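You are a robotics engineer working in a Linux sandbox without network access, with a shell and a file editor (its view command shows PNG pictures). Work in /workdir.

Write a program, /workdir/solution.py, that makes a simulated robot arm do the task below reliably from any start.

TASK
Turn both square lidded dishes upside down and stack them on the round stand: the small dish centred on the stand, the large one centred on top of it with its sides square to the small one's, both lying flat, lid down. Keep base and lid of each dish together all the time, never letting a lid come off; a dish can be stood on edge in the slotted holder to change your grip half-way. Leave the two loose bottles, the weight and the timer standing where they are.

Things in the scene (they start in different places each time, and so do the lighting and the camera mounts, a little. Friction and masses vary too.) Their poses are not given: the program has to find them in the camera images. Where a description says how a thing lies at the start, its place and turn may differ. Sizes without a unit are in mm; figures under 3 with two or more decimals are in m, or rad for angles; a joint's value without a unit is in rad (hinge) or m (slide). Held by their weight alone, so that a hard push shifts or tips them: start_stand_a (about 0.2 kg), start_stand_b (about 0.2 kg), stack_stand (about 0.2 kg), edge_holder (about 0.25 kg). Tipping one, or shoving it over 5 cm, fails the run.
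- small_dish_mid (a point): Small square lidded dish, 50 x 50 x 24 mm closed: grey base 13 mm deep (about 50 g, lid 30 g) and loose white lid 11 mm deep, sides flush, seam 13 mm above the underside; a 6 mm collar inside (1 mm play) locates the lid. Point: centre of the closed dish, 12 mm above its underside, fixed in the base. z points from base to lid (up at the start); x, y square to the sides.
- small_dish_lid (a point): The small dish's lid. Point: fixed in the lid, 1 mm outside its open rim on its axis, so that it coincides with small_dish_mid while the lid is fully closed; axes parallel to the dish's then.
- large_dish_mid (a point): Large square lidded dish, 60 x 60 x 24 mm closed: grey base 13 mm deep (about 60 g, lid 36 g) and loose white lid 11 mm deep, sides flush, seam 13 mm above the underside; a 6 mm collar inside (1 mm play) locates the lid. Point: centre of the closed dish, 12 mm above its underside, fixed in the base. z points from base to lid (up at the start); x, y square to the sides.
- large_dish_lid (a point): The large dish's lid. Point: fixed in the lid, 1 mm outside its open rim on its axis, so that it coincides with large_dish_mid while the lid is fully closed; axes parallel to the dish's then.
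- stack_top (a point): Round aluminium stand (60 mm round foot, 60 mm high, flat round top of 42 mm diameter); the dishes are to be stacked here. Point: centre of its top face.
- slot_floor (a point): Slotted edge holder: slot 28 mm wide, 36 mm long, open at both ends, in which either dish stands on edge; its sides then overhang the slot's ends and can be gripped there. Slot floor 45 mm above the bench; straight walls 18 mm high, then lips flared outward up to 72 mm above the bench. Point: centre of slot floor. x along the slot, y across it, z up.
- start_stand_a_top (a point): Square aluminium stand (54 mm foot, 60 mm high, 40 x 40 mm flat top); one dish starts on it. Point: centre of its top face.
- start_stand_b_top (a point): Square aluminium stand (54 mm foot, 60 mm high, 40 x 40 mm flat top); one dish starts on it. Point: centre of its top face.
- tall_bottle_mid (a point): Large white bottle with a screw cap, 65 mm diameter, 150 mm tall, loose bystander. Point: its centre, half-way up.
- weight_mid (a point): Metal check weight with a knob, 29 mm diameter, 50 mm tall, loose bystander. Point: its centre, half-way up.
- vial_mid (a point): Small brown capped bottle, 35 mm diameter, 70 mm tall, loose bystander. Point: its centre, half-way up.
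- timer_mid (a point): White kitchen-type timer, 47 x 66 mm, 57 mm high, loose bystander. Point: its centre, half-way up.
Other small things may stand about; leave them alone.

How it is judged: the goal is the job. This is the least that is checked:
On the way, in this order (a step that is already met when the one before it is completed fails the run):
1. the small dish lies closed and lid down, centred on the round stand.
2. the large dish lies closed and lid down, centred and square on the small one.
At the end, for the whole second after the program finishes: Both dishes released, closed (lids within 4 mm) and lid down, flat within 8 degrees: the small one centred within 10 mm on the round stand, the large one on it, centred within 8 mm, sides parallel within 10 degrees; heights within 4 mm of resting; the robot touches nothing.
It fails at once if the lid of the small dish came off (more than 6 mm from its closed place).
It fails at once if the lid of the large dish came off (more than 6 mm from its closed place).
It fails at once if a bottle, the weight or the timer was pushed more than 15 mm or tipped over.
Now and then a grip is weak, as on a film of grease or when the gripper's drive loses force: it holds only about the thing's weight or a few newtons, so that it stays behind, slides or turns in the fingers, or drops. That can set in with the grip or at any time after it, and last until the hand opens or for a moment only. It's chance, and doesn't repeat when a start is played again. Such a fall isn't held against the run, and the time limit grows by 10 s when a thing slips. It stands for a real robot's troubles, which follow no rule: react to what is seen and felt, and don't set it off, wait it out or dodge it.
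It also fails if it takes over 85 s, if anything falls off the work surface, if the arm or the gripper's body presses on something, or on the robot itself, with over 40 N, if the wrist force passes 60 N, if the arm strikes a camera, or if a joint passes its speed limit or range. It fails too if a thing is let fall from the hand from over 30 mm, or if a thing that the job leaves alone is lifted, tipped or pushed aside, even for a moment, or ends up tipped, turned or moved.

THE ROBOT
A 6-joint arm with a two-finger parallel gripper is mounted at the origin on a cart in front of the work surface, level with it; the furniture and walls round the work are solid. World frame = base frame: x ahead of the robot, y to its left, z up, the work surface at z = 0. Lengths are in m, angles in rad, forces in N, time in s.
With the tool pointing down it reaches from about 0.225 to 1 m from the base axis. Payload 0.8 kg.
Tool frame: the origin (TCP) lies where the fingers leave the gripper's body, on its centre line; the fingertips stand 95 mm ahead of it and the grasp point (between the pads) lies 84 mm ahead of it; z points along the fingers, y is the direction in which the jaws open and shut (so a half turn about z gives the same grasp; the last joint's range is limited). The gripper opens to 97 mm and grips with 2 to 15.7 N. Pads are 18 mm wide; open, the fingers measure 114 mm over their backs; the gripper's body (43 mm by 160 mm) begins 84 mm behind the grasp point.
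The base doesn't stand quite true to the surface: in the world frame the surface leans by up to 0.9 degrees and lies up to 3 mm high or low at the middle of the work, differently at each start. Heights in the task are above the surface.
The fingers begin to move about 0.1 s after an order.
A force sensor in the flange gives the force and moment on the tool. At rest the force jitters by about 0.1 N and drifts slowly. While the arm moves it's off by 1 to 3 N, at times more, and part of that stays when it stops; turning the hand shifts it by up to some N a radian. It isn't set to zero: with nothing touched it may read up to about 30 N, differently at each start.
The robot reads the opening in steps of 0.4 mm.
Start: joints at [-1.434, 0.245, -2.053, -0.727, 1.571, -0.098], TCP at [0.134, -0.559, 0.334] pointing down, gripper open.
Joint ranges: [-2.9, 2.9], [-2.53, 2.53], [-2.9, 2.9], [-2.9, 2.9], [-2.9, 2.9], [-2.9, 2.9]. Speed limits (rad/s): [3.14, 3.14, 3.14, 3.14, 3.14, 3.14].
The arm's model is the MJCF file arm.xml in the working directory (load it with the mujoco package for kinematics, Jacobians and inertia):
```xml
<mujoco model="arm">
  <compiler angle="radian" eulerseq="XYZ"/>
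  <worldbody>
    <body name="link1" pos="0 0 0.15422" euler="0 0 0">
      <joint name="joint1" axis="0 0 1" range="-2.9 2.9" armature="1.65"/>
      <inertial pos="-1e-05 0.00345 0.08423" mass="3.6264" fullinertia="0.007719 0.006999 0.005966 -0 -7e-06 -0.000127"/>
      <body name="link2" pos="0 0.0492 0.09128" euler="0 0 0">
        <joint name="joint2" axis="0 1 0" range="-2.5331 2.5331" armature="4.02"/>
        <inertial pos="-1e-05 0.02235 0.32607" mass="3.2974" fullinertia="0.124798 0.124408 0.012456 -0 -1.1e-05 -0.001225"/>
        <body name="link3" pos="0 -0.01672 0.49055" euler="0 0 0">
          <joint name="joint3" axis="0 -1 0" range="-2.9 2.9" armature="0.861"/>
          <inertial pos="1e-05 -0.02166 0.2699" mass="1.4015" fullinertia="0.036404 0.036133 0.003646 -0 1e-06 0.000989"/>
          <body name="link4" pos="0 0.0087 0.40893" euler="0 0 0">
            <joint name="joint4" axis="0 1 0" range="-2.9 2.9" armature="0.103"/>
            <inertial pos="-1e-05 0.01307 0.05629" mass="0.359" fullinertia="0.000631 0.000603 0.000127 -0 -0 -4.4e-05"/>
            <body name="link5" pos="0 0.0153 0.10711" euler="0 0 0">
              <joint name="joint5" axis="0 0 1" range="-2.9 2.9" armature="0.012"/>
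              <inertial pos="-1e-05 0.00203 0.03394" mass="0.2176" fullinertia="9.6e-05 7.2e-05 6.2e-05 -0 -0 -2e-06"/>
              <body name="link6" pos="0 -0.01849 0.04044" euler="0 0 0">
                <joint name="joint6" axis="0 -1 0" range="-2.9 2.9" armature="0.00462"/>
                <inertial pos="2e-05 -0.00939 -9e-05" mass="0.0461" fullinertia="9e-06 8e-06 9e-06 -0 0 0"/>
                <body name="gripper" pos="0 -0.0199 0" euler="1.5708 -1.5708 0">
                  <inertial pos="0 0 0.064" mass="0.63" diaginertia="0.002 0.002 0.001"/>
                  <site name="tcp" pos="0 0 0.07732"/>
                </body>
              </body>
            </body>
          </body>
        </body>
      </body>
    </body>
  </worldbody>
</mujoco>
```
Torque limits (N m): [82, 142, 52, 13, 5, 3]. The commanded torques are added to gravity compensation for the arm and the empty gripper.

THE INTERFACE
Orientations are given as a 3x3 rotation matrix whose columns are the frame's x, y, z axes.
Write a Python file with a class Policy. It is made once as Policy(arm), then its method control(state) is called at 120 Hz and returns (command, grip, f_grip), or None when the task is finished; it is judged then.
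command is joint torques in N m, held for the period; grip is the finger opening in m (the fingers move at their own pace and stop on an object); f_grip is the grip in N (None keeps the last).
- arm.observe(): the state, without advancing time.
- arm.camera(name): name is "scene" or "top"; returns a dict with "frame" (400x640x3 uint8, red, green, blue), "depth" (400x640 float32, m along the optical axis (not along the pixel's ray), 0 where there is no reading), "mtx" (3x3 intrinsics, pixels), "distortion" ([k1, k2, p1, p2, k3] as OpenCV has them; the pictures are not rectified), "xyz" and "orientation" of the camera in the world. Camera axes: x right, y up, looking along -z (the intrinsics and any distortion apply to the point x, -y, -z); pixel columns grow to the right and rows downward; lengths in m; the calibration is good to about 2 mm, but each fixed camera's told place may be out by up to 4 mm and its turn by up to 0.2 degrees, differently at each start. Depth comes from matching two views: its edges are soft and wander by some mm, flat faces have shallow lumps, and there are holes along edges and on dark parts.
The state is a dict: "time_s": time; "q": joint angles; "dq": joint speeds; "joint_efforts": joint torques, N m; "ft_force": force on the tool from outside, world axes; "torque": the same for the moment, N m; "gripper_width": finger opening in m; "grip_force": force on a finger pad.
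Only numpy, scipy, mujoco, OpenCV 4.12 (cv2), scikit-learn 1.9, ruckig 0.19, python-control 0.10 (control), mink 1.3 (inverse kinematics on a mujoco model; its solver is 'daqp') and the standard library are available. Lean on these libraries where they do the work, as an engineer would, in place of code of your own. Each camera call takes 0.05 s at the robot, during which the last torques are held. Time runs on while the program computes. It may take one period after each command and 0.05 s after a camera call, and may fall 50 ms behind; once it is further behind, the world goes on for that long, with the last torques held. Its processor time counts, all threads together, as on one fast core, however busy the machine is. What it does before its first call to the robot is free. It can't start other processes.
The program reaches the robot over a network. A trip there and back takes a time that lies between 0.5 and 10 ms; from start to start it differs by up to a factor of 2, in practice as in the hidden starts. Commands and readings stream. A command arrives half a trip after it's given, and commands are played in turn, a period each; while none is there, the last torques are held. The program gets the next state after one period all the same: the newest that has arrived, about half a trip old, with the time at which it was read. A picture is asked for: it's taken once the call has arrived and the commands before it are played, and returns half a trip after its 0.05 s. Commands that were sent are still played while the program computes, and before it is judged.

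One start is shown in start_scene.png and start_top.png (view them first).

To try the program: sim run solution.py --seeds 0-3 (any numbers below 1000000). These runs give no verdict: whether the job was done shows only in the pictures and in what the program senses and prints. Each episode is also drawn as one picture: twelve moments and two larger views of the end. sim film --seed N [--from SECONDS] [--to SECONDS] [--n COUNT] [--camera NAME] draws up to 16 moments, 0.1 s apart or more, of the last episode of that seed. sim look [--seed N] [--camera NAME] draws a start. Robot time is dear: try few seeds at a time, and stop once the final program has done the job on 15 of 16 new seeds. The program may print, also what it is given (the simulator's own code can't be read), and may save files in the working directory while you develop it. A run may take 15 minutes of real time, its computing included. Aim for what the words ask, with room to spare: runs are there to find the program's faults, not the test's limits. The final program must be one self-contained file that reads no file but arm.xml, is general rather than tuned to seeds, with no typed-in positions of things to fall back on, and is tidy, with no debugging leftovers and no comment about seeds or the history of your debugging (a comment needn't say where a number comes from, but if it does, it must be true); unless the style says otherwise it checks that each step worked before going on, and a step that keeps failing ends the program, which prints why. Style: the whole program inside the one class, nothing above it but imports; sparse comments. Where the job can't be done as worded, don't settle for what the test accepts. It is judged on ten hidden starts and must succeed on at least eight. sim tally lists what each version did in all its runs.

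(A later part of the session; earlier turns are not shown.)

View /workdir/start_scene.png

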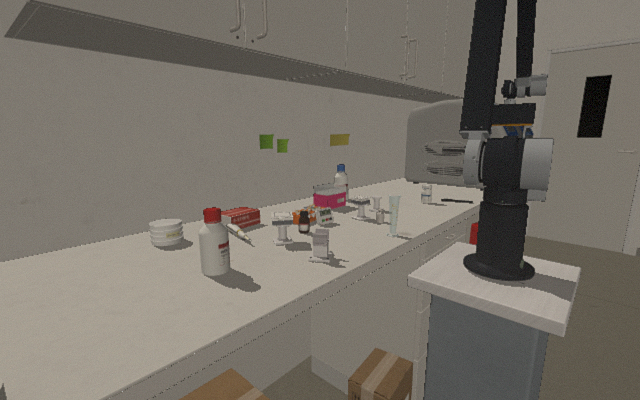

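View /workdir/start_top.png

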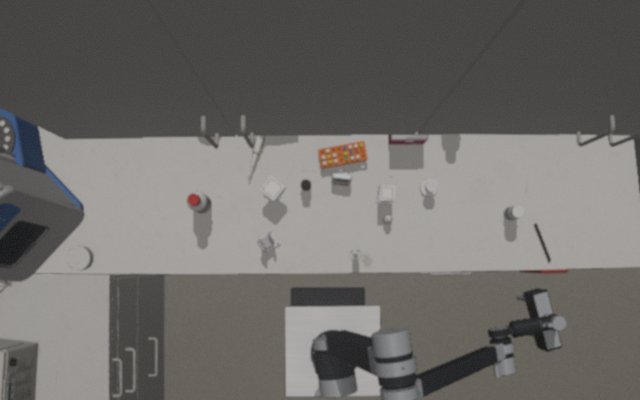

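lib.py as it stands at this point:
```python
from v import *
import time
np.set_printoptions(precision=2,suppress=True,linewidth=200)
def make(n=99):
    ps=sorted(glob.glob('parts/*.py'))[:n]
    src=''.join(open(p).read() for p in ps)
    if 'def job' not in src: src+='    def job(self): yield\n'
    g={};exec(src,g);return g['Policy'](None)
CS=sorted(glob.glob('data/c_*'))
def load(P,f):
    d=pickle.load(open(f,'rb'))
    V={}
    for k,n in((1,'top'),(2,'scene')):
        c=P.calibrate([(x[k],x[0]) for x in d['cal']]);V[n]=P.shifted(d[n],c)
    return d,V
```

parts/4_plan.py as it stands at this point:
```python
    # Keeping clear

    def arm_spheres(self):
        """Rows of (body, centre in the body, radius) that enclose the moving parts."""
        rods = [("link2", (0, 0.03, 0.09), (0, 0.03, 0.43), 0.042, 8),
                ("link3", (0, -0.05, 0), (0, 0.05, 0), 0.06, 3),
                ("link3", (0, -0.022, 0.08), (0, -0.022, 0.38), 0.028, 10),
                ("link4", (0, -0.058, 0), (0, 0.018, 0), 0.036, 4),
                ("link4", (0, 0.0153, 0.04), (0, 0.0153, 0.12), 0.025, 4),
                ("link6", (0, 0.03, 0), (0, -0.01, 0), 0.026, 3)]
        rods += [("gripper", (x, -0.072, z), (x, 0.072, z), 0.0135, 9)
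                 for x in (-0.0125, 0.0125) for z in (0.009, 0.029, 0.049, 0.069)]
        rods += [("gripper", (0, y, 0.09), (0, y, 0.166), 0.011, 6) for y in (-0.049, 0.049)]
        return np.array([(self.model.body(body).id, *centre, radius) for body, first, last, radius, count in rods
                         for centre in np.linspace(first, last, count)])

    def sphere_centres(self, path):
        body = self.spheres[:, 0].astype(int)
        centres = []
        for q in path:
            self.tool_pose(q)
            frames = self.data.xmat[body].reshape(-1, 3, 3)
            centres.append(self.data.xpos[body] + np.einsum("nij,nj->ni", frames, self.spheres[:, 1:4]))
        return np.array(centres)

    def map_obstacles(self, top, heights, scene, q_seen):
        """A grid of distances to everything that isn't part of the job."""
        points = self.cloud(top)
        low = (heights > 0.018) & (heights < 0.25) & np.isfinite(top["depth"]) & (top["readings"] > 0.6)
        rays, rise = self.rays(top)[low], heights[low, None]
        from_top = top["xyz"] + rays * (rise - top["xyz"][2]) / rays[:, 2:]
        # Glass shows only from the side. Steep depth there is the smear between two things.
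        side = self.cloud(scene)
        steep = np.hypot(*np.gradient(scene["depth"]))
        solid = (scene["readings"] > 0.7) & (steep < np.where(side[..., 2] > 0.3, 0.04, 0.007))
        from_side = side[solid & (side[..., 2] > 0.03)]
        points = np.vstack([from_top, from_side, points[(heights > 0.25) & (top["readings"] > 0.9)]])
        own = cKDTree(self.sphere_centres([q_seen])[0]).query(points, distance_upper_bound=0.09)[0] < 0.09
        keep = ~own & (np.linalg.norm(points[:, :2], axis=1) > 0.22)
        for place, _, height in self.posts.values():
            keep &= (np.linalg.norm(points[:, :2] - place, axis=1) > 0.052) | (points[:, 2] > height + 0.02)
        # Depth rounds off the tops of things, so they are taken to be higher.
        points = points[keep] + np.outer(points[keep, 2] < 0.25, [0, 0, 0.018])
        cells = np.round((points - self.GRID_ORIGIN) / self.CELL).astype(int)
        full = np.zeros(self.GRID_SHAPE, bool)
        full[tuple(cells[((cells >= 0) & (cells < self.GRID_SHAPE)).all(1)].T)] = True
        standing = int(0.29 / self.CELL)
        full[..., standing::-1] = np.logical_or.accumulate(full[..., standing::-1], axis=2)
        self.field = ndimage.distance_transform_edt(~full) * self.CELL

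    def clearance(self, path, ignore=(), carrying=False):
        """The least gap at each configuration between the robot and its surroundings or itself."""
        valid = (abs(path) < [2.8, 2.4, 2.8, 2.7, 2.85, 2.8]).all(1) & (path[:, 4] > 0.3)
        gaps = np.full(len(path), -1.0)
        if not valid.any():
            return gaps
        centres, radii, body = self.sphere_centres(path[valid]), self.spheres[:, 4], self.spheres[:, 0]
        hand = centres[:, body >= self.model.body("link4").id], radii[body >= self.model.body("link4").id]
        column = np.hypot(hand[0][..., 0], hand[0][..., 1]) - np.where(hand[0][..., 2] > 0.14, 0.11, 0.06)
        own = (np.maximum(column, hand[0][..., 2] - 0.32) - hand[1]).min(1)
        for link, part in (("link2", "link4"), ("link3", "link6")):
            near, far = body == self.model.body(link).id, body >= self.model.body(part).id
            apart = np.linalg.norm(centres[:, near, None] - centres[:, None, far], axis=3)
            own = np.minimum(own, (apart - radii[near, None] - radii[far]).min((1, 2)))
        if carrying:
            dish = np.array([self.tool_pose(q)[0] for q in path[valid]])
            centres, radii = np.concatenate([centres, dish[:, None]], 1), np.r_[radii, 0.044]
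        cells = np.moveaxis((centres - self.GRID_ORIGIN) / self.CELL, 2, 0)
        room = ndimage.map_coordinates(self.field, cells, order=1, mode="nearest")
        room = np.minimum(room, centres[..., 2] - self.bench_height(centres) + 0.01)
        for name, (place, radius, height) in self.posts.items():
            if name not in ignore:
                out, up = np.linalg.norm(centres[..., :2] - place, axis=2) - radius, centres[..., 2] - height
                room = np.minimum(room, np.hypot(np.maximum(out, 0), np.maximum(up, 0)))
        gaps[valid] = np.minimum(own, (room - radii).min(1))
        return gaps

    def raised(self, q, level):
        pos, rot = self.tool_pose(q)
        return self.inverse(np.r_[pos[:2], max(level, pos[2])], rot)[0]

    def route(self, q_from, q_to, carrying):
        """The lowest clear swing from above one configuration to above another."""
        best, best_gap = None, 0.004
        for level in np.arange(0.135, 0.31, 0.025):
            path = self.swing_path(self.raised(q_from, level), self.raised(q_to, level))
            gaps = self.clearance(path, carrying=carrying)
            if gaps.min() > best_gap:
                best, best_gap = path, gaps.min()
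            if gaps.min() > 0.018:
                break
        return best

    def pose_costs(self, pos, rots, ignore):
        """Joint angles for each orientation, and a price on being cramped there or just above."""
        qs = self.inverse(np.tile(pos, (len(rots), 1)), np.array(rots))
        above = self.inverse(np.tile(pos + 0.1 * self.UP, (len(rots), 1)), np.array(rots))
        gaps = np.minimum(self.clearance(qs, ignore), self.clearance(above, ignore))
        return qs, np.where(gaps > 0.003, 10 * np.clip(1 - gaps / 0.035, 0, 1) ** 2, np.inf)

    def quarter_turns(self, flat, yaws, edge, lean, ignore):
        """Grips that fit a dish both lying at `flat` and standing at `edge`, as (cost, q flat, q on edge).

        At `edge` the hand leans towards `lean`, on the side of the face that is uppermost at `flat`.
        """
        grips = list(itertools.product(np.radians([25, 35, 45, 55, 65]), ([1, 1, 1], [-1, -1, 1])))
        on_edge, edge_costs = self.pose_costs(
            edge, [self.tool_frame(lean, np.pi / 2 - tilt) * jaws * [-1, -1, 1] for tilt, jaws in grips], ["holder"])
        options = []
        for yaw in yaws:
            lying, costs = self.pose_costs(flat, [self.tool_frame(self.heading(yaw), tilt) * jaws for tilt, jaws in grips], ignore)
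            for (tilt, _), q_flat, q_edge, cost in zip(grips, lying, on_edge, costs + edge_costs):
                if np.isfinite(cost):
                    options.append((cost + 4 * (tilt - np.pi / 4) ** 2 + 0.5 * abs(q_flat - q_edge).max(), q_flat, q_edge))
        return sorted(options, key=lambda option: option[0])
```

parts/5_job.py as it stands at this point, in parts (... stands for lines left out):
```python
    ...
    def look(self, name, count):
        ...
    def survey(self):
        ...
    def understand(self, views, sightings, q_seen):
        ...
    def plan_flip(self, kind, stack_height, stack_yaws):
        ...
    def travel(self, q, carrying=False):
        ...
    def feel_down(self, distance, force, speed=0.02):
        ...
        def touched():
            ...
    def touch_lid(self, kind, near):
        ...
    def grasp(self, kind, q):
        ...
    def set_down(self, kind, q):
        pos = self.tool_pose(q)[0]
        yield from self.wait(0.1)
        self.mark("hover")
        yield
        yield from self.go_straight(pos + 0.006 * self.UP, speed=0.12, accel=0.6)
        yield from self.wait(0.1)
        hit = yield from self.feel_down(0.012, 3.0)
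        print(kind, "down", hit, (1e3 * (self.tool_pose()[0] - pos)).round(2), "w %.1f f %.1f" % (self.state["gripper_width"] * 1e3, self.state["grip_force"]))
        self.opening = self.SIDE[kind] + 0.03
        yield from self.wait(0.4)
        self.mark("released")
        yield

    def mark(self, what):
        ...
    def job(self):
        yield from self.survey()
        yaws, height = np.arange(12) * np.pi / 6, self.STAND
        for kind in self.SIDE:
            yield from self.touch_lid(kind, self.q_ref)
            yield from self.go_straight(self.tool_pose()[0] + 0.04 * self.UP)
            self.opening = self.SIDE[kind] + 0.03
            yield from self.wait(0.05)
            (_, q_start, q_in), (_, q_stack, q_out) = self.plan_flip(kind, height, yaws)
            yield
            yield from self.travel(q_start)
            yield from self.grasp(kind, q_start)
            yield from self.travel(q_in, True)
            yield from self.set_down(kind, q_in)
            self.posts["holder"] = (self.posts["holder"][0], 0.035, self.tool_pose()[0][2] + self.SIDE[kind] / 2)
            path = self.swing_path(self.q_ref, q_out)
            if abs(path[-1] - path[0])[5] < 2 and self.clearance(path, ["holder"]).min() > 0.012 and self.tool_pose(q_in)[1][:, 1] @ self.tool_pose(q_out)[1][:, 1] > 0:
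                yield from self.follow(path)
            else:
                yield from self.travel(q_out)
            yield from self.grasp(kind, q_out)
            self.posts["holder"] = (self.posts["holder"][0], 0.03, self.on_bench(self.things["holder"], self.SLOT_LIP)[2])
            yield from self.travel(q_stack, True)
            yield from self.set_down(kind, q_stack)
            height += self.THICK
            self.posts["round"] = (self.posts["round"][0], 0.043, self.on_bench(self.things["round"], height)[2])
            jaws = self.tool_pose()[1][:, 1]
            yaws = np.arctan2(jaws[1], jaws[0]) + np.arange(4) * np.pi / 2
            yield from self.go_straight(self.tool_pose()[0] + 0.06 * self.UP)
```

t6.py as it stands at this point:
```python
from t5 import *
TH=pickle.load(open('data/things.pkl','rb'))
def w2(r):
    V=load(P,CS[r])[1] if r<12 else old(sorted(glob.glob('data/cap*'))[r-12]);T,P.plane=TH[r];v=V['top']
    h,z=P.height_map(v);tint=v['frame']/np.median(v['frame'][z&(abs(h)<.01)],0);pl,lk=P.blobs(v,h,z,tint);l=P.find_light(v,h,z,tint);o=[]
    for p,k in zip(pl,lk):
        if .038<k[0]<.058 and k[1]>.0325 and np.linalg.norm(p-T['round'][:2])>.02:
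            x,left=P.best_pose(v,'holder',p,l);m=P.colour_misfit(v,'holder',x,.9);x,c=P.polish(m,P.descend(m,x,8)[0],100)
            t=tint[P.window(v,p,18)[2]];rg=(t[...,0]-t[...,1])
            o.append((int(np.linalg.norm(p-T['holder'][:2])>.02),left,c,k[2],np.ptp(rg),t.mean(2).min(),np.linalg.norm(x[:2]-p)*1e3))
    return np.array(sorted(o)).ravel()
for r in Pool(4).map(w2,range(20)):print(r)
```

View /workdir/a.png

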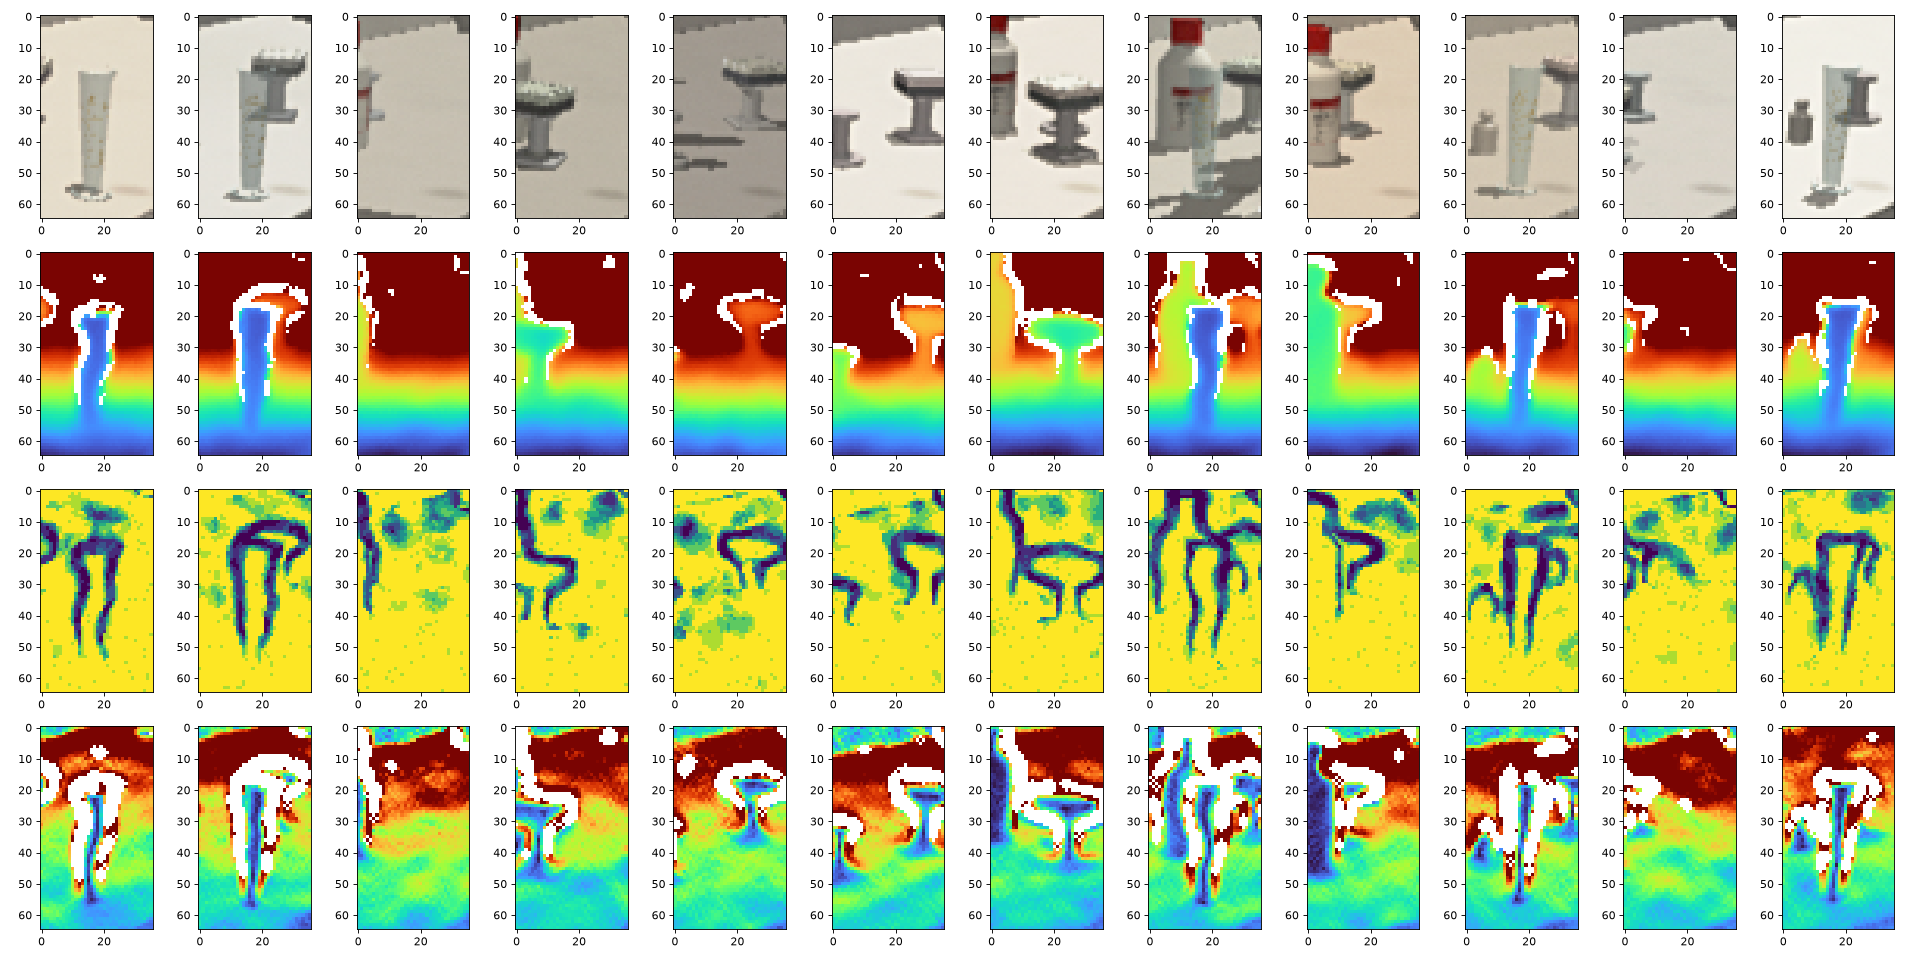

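```bash
cd /workdir; python - <<'E'
s=open('parts/4_plan.py').read()
s=s.replace('''        low = (heights > 0.018) & (heights < 0.25) & np.isfinite(top["depth"]) & (top["readings"] > 0.6)
''','''        peak = cv2.dilate(heights, np.ones((9, 9)))
        low = (heights > np.maximum(0.018, 0.5 * peak)) & (heights < 0.25) & (top["readings"] > 0.4)
''')
s=s.replace('''        points = np.vstack([from_top, from_side, points''','''        unmatched = np.isinf(cKDTree(from_top).query(from_side, distance_upper_bound=0.045)[0])
        glass = from_side[unmatched & (from_side[:, 2] < 0.25)]
        away = (glass - scene["xyz"]) * [1, 1, 0]
        glass += 0.01 * away / np.linalg.norm(away, axis=1, keepdims=True)
        glass = (glass[:, None] + self.drum(0.03, 0, 0)[0]).reshape(-1, 3)
        points = np.vstack([from_top, from_side, glass, points''')
s=s.replace("(0, y, 0.09), (0, y, 0.166), 0.011, 6) for y in (-0.049, 0.049)","(0, y, 0.09), (0, y, 0.166), 0.01, 6) for y in (-0.039, 0.039)")
open('parts/4_plan.py','w').write(s)
s=open('parts/5_job.py').read()
s=s.replace("self.SIDE[kind] + 0.03","self.SIDE[kind] + 0.018")
open('parts/5_job.py','w').write(s)
E
cat > dev_tail.py <<'E'

import pickle
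_Base = Policy
class Policy(_Base):
    def __init__(s, arm):
        super().__init__(arm); s.L = []; s.M = []; s.U = None
    def understand(s, *a):
        s.U = a; return super().understand(*a)
    def mark(s, what):
        s.M.append((what, s.state, {n: s.arm.camera(n) for n in ('top', 'scene')} if what != 'close' else None))
    def control(s, st):
        r = super().control(st)
        s.L.append((st, s.q_ref.copy(), s.opening))
        if r is None:
            tag = '%.4f' % s.U[0]['top']['xyz'][0]; print('tag', tag)
            s.M.append(('end', st, {n: s.arm.camera(n) for n in ('top', 'scene')}))
            pickle.dump(dict(L=s.L, M=s.M, U=s.U, things=getattr(s, 'things', None), plane=s.plane, cor=s.corrections), open('/workdir/data/r_%s.pkl' % tag, 'wb'))
        return r
E
OMP_NUM_THREADS=1 python t8.py | head -3; cat parts/*.py dev_tail.py > dev.py; sim run dev.py --seeds 22-23
```

```text
t 2.1 | small 0.14s c0.8 tilt 36 gap 43 47 lvl 160; c0.7 tilt 45 gap 59 32 lvl 160; | large 0.08s c0.6 tilt 45 gap 58 36 lvl 160; c0.7 tilt 45 gap 33 59 lvl 160; 
t 2.2 | small 0.14s c5.0 tilt 46 gap 67 12 lvl 160; c4.1 tilt 35 gap 58 15 lvl 235; | large 0.12s c4.1 tilt 45 gap 69 14 lvl 235; c3.6 tilt 45 gap 58 16 lvl 235; 
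t 2.3 | small 0.14s c1.2 tilt 55 gap 30 32 lvl 160; c0.6 tilt 45 gap 44 43 lvl 160; | large 0.08s c0.7 tilt 44 gap 69 43 lvl 160; c0.9 tilt 55 gap 35 34 lvl 160; 
seed 22: stopped at 47.28 s: the program stopped with an error, or used up its computing time (47.28 s, 1.89 s of it while the program computed)
  peaks (forces smoothed over 0.04 s; joint_speed as a share of its limit): {'wrist_N': 5.56, 'joint_speed': 0.54}
  printed:
    Traceback (most recent call last):
      File "/workdir/dev.py", line 770, in control
        pickle.dump(dict(L=s.L, M=s.M, U=s.U, things=getattr(s, 'things', None), plane=s.plane, cor=s.corrections), open('/workdir/data/r_%s.pkl' % tag, 'wb'))
        ~~~~~~~~~~~^^^^^^^^^^^^^^^^^^^^^^^^^^^^^^^^^^^^^^^^^^^^^^^^^^^^^^^^^^^^^^^^^^^^^^^^^^^^^^^^^^^^^^^^^^^^^^^^^^^^^^^^^^^^^^^^^^^^^^^^^^^^^^^^^^^^^^^^^^^^
    OSError: [Errno 27] File too large
    small lid off by 1.85
    small grip w 50.0 f 15.7 firm True sank 0.03
    small down True [0.5  0.13 0.56] w 50.0 f 15.7
    small grip w 50.0 f 15.7 firm True sank 0.03
    small down True [ 0.4  -0.18 -1.34] w 50.0 f 15.7
    large lid off by 0.37
    large grip w 59.9 f 15.7 firm False sank 0.03
    large down True [ 0.04 -0.18 -1.67] w 59.9 f 15.7
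    large grip w 59.9 f 15.7 firm True sank 0.03
    large down True [ 0.05 -0.19 -1.27] w 59.9 f 15.7
    tag 0.3447
seed 23: stopped at 45.33 s: the program stopped with an error, or used up its computing time (45.33 s, 2.08 s of it while the program computed)
  peaks (forces smoothed over 0.04 s; joint_speed as a share of its limit): {'wrist_N': 30.5, 'joint_speed': 0.54}
  printed:
    Traceback (most recent call last):
      File "/workdir/dev.py", line 770, in control
        pickle.dump(dict(L=s.L, M=s.M, U=s.U, things=getattr(s, 'things', None), plane=s.plane, cor=s.corrections), open('/workdir/data/r_%s.pkl' % tag, 'wb'))
        ~~~~~~~~~~~^^^^^^^^^^^^^^^^^^^^^^^^^^^^^^^^^^^^^^^^^^^^^^^^^^^^^^^^^^^^^^^^^^^^^^^^^^^^^^^^^^^^^^^^^^^^^^^^^^^^^^^^^^^^^^^^^^^^^^^^^^^^^^^^^^^^^^^^^^^^
    OSError: [Errno 27] File too large
    small lid off by 0.26
    small grip w 50.4 f 15.4 firm True sank 0.02
    small down True [ 3.57 -2.14 22.56] w 50.0 f 15.7
    small grip w 67.9 f 16.9 firm True sank 0.22
    small down True [0.31 0.01 1.45] w 67.9 f 16.8
    large lid off by -0.29
    large grip w 60.3 f 15.6 firm True sank 0.03
    large down True [ 3.72 -3.66 24.33] w 59.9 f 15.7
    large grip w 59.9 f 15.7 firm False sank 1.75
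    large down False [ 0.03 -0.08 -6.05] w 59.9 f 15.7
    tag 0.3034
seed 22 drawn, picture: /workdir/pics/film_24_22.png
seed 23 drawn, picture: /workdir/pics/film_24_23.png
2 run
```

View /workdir/pics/film_24_22.png

View /workdir/pics/film_24_23.png

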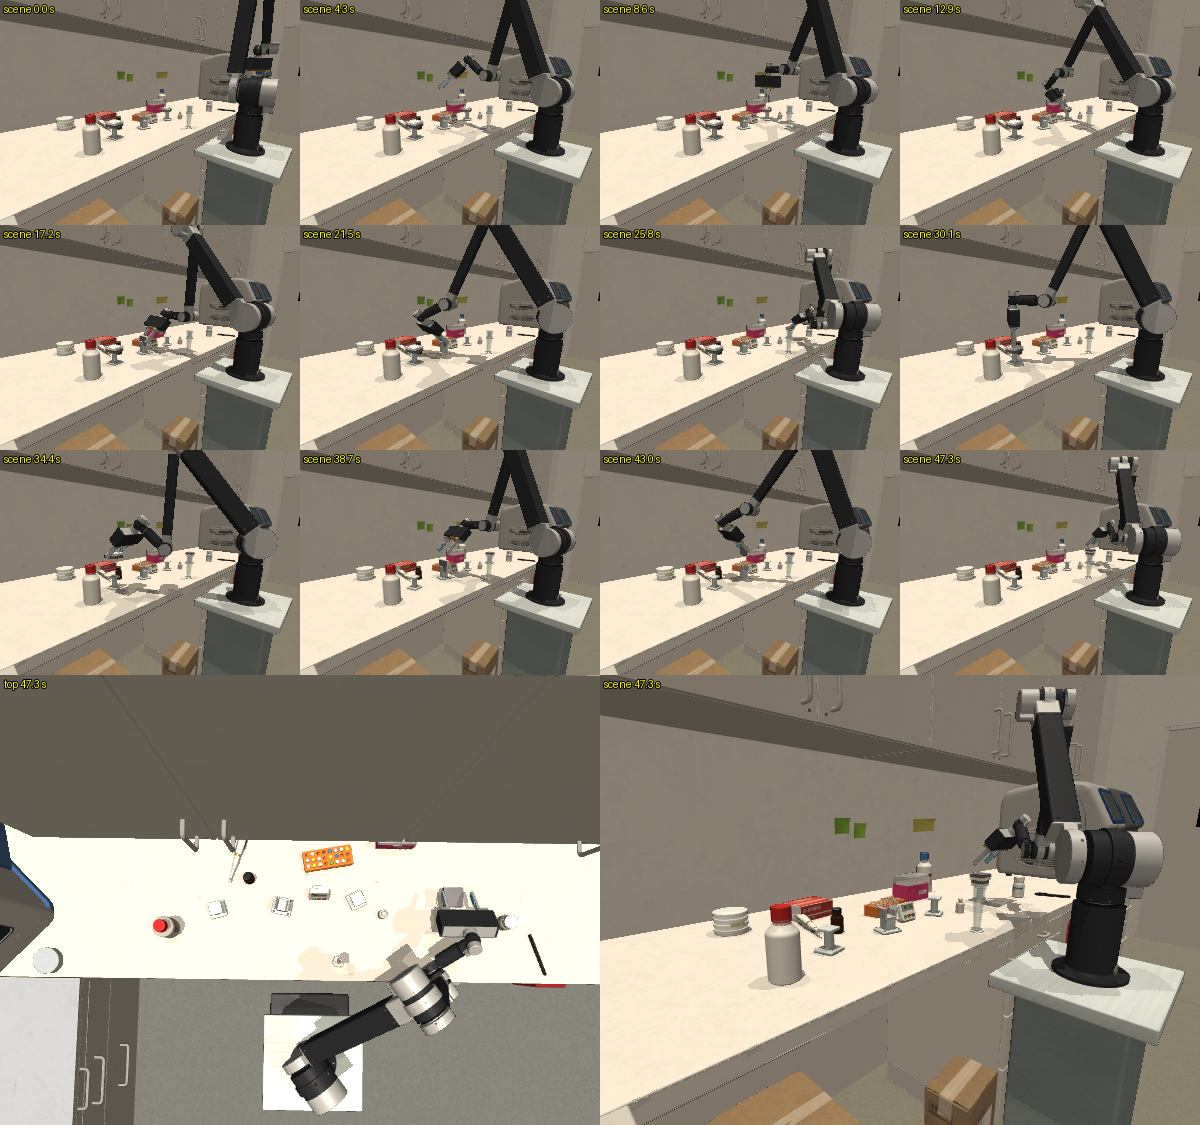

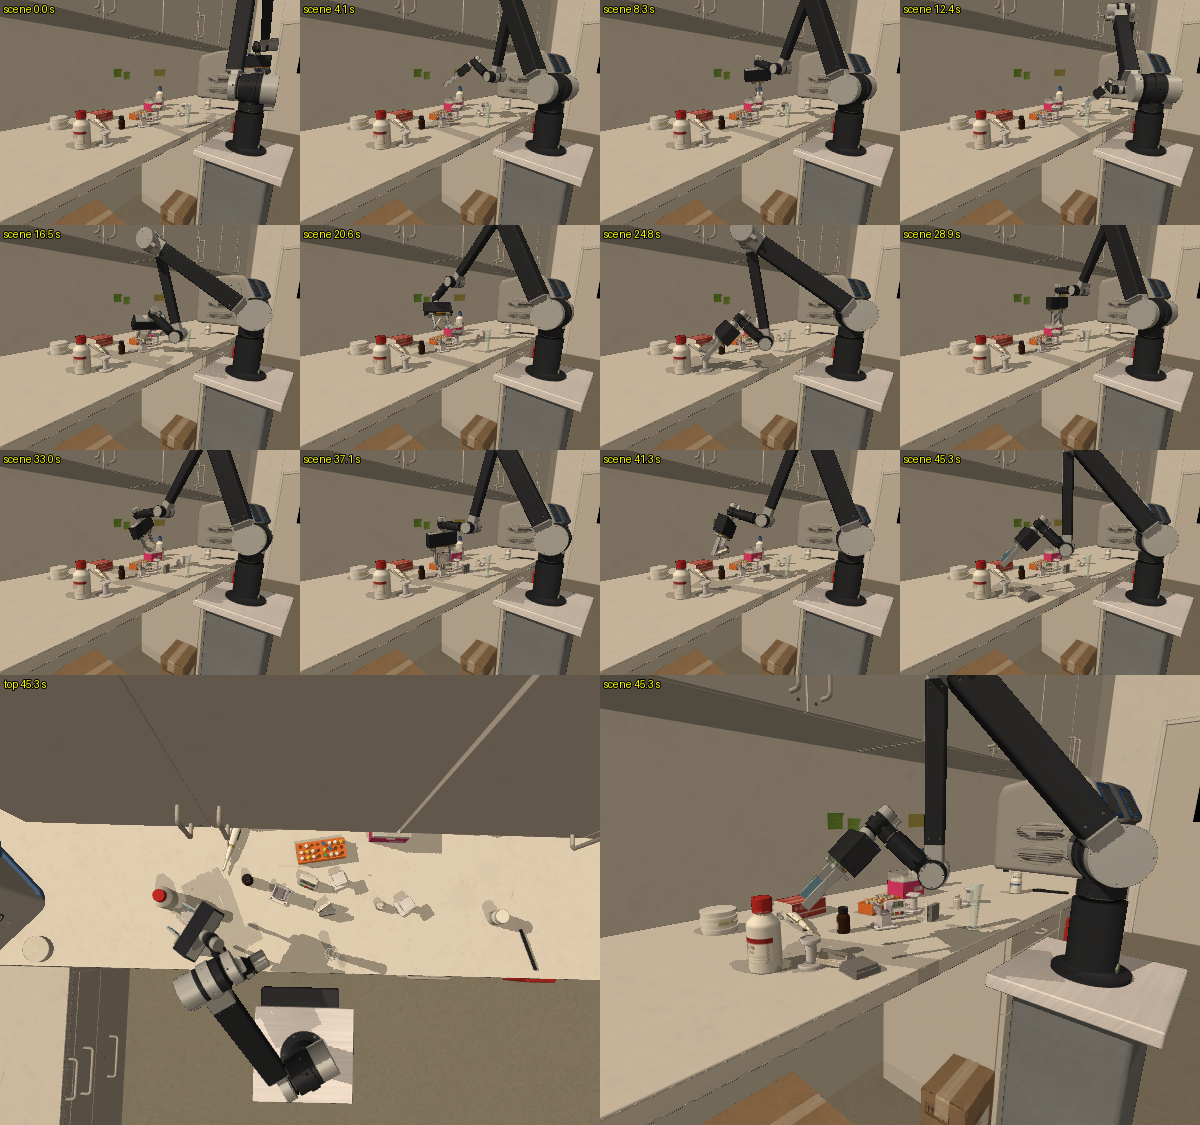

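```bash
cd /workdir; rm data/r_*; sim run cap2.py --seeds 23 | grep -v drawn | tail -2; cat parts/0_head.py parts/1_motion.py > cap3.py; cat >> cap3.py <<'E'
    def arm_spheres(self): pass
    def job(self):
        import pickle
        out={'top':self.snapshot('top',16),'scene':self.snapshot('scene',6),'q':self.state['q']}
        pickle.dump(out,open('/workdir/data/s_%.4f.pkl'%out['top']['xyz'][0],'wb'))
        yield
E
sim run cap3.py --seeds 30-59 | grep -c ran; ls data/s_* | wc -l
cat >> lib.py <<'E'
ALL=CS+sorted(glob.glob('data/s_*'))+sorted(glob.glob('data/u_*'))
def prep(P,f):
    d=pickle.load(open(f,'rb'))
    if 'u_' in f: U=d
    elif 'cal' in d: U=({n:d[n] for n in('top','scene')},{n:[(x[k],x[0]) for x in d['cal']] for k,n in((1,'top'),(2,'scene'))},d['log'][0][0]['q'])
    else: P.calibrate=lambda s:np.zeros(6);U=(d if d.pop('q') is not None else 0,{'top':0,'scene':0},np.array([-1.434,0.245,-2.053,-0.727,1.571,-0.098]))
    P.understand(*U);return {n:P.shifted(U[0][n],P.corrections[n]) for n in U[0]}
def tile(P,V,k,n,pose,px=160):
    uv=[P.project(V[n],s) for s in P.placed(P.shape(k),pose)];c=np.vstack([u.reshape(-1,2) for u in uv]);w=18 if n=='top' else 24
    c=((c.max(0)+c.min(0))/2-w).astype(int);z=px/2/w;im=V[n]['frame'][c[1]:c[1]+2*w,c[0]:c[0]+2*w]
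    if n=='top':im=((im/np.percentile(im.reshape(-1,3),70,axis=0)-1)*1.6+.8).clip(0,1)*255
    im=cv2.resize(im.astype('u1'),(px,px),interpolation=cv2.INTER_CUBIC)
    for i,u in enumerate(uv):
        if i in ((4,) if k in P.SIDE else (3,) if k=='round' else (9,10)):cv2.polylines(im,[np.int32(((u[1]-c+.5)*z-.5)*16)],1,(255,0,0),1,16,4)
    return im
E
cat > t10.py <<'E'
from lib import *
from multiprocessing import Pool
def work(f):
    P=make();t=time.time()
    try:V=prep(P,f)
    except P.Failure as e:print(f,e);return np.zeros((160,160*5,3),'u1'),None
    T=P.things;im=np.hstack([tile(P,V,k,'top',T[k]) for k in T]+[tile(P,V,'holder','scene',T['holder'])])
    cv2.putText(im,'%d'%ALL.index(f),(2,16),0,.6,(0,0,255),2);return im,(T,P.plane,time.time()-t)
if __name__=='__main__':
    R=Pool(4).map(work,ALL);pickle.dump([r[1] for r in R],open('data/things.pkl','wb'));ims=[r[0] for r in R];ims+=[ims[0]*0]*(-len(ims)%24)
    print(np.array([np.degrees(r[1][0]['holder'][2]+np.pi/2)%180-90 for r in R if r[1]]).round(),max(r[1][2] for r in R if r[1]))
    for i in range(len(ims)//24):cv2.imwrite('p%d.png'%i,np.hstack([np.vstack(ims[24*i+12*j:24*i+12*j+12]) for j in(0,1)])[...,::-1])
E
OMP_NUM_THREADS=1 python t10.py
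```

View /workdir/p0.png

View /workdir/p1.png

```text
    0.3034
1 run
30
30
[ 26. -11.  -8.  10.  23.  61. -24. -39. -27. -19.  33.   7.  13.  16. -24. -45. -23. -25. -30.  22.  16.   7. -15.  13.  13.  11. -13. -28.  18.  20. -11. -32.  18.  61.  22.   1. -17.  16.  17.
  13.  32.  12.   1.] 3.248185157775879
```

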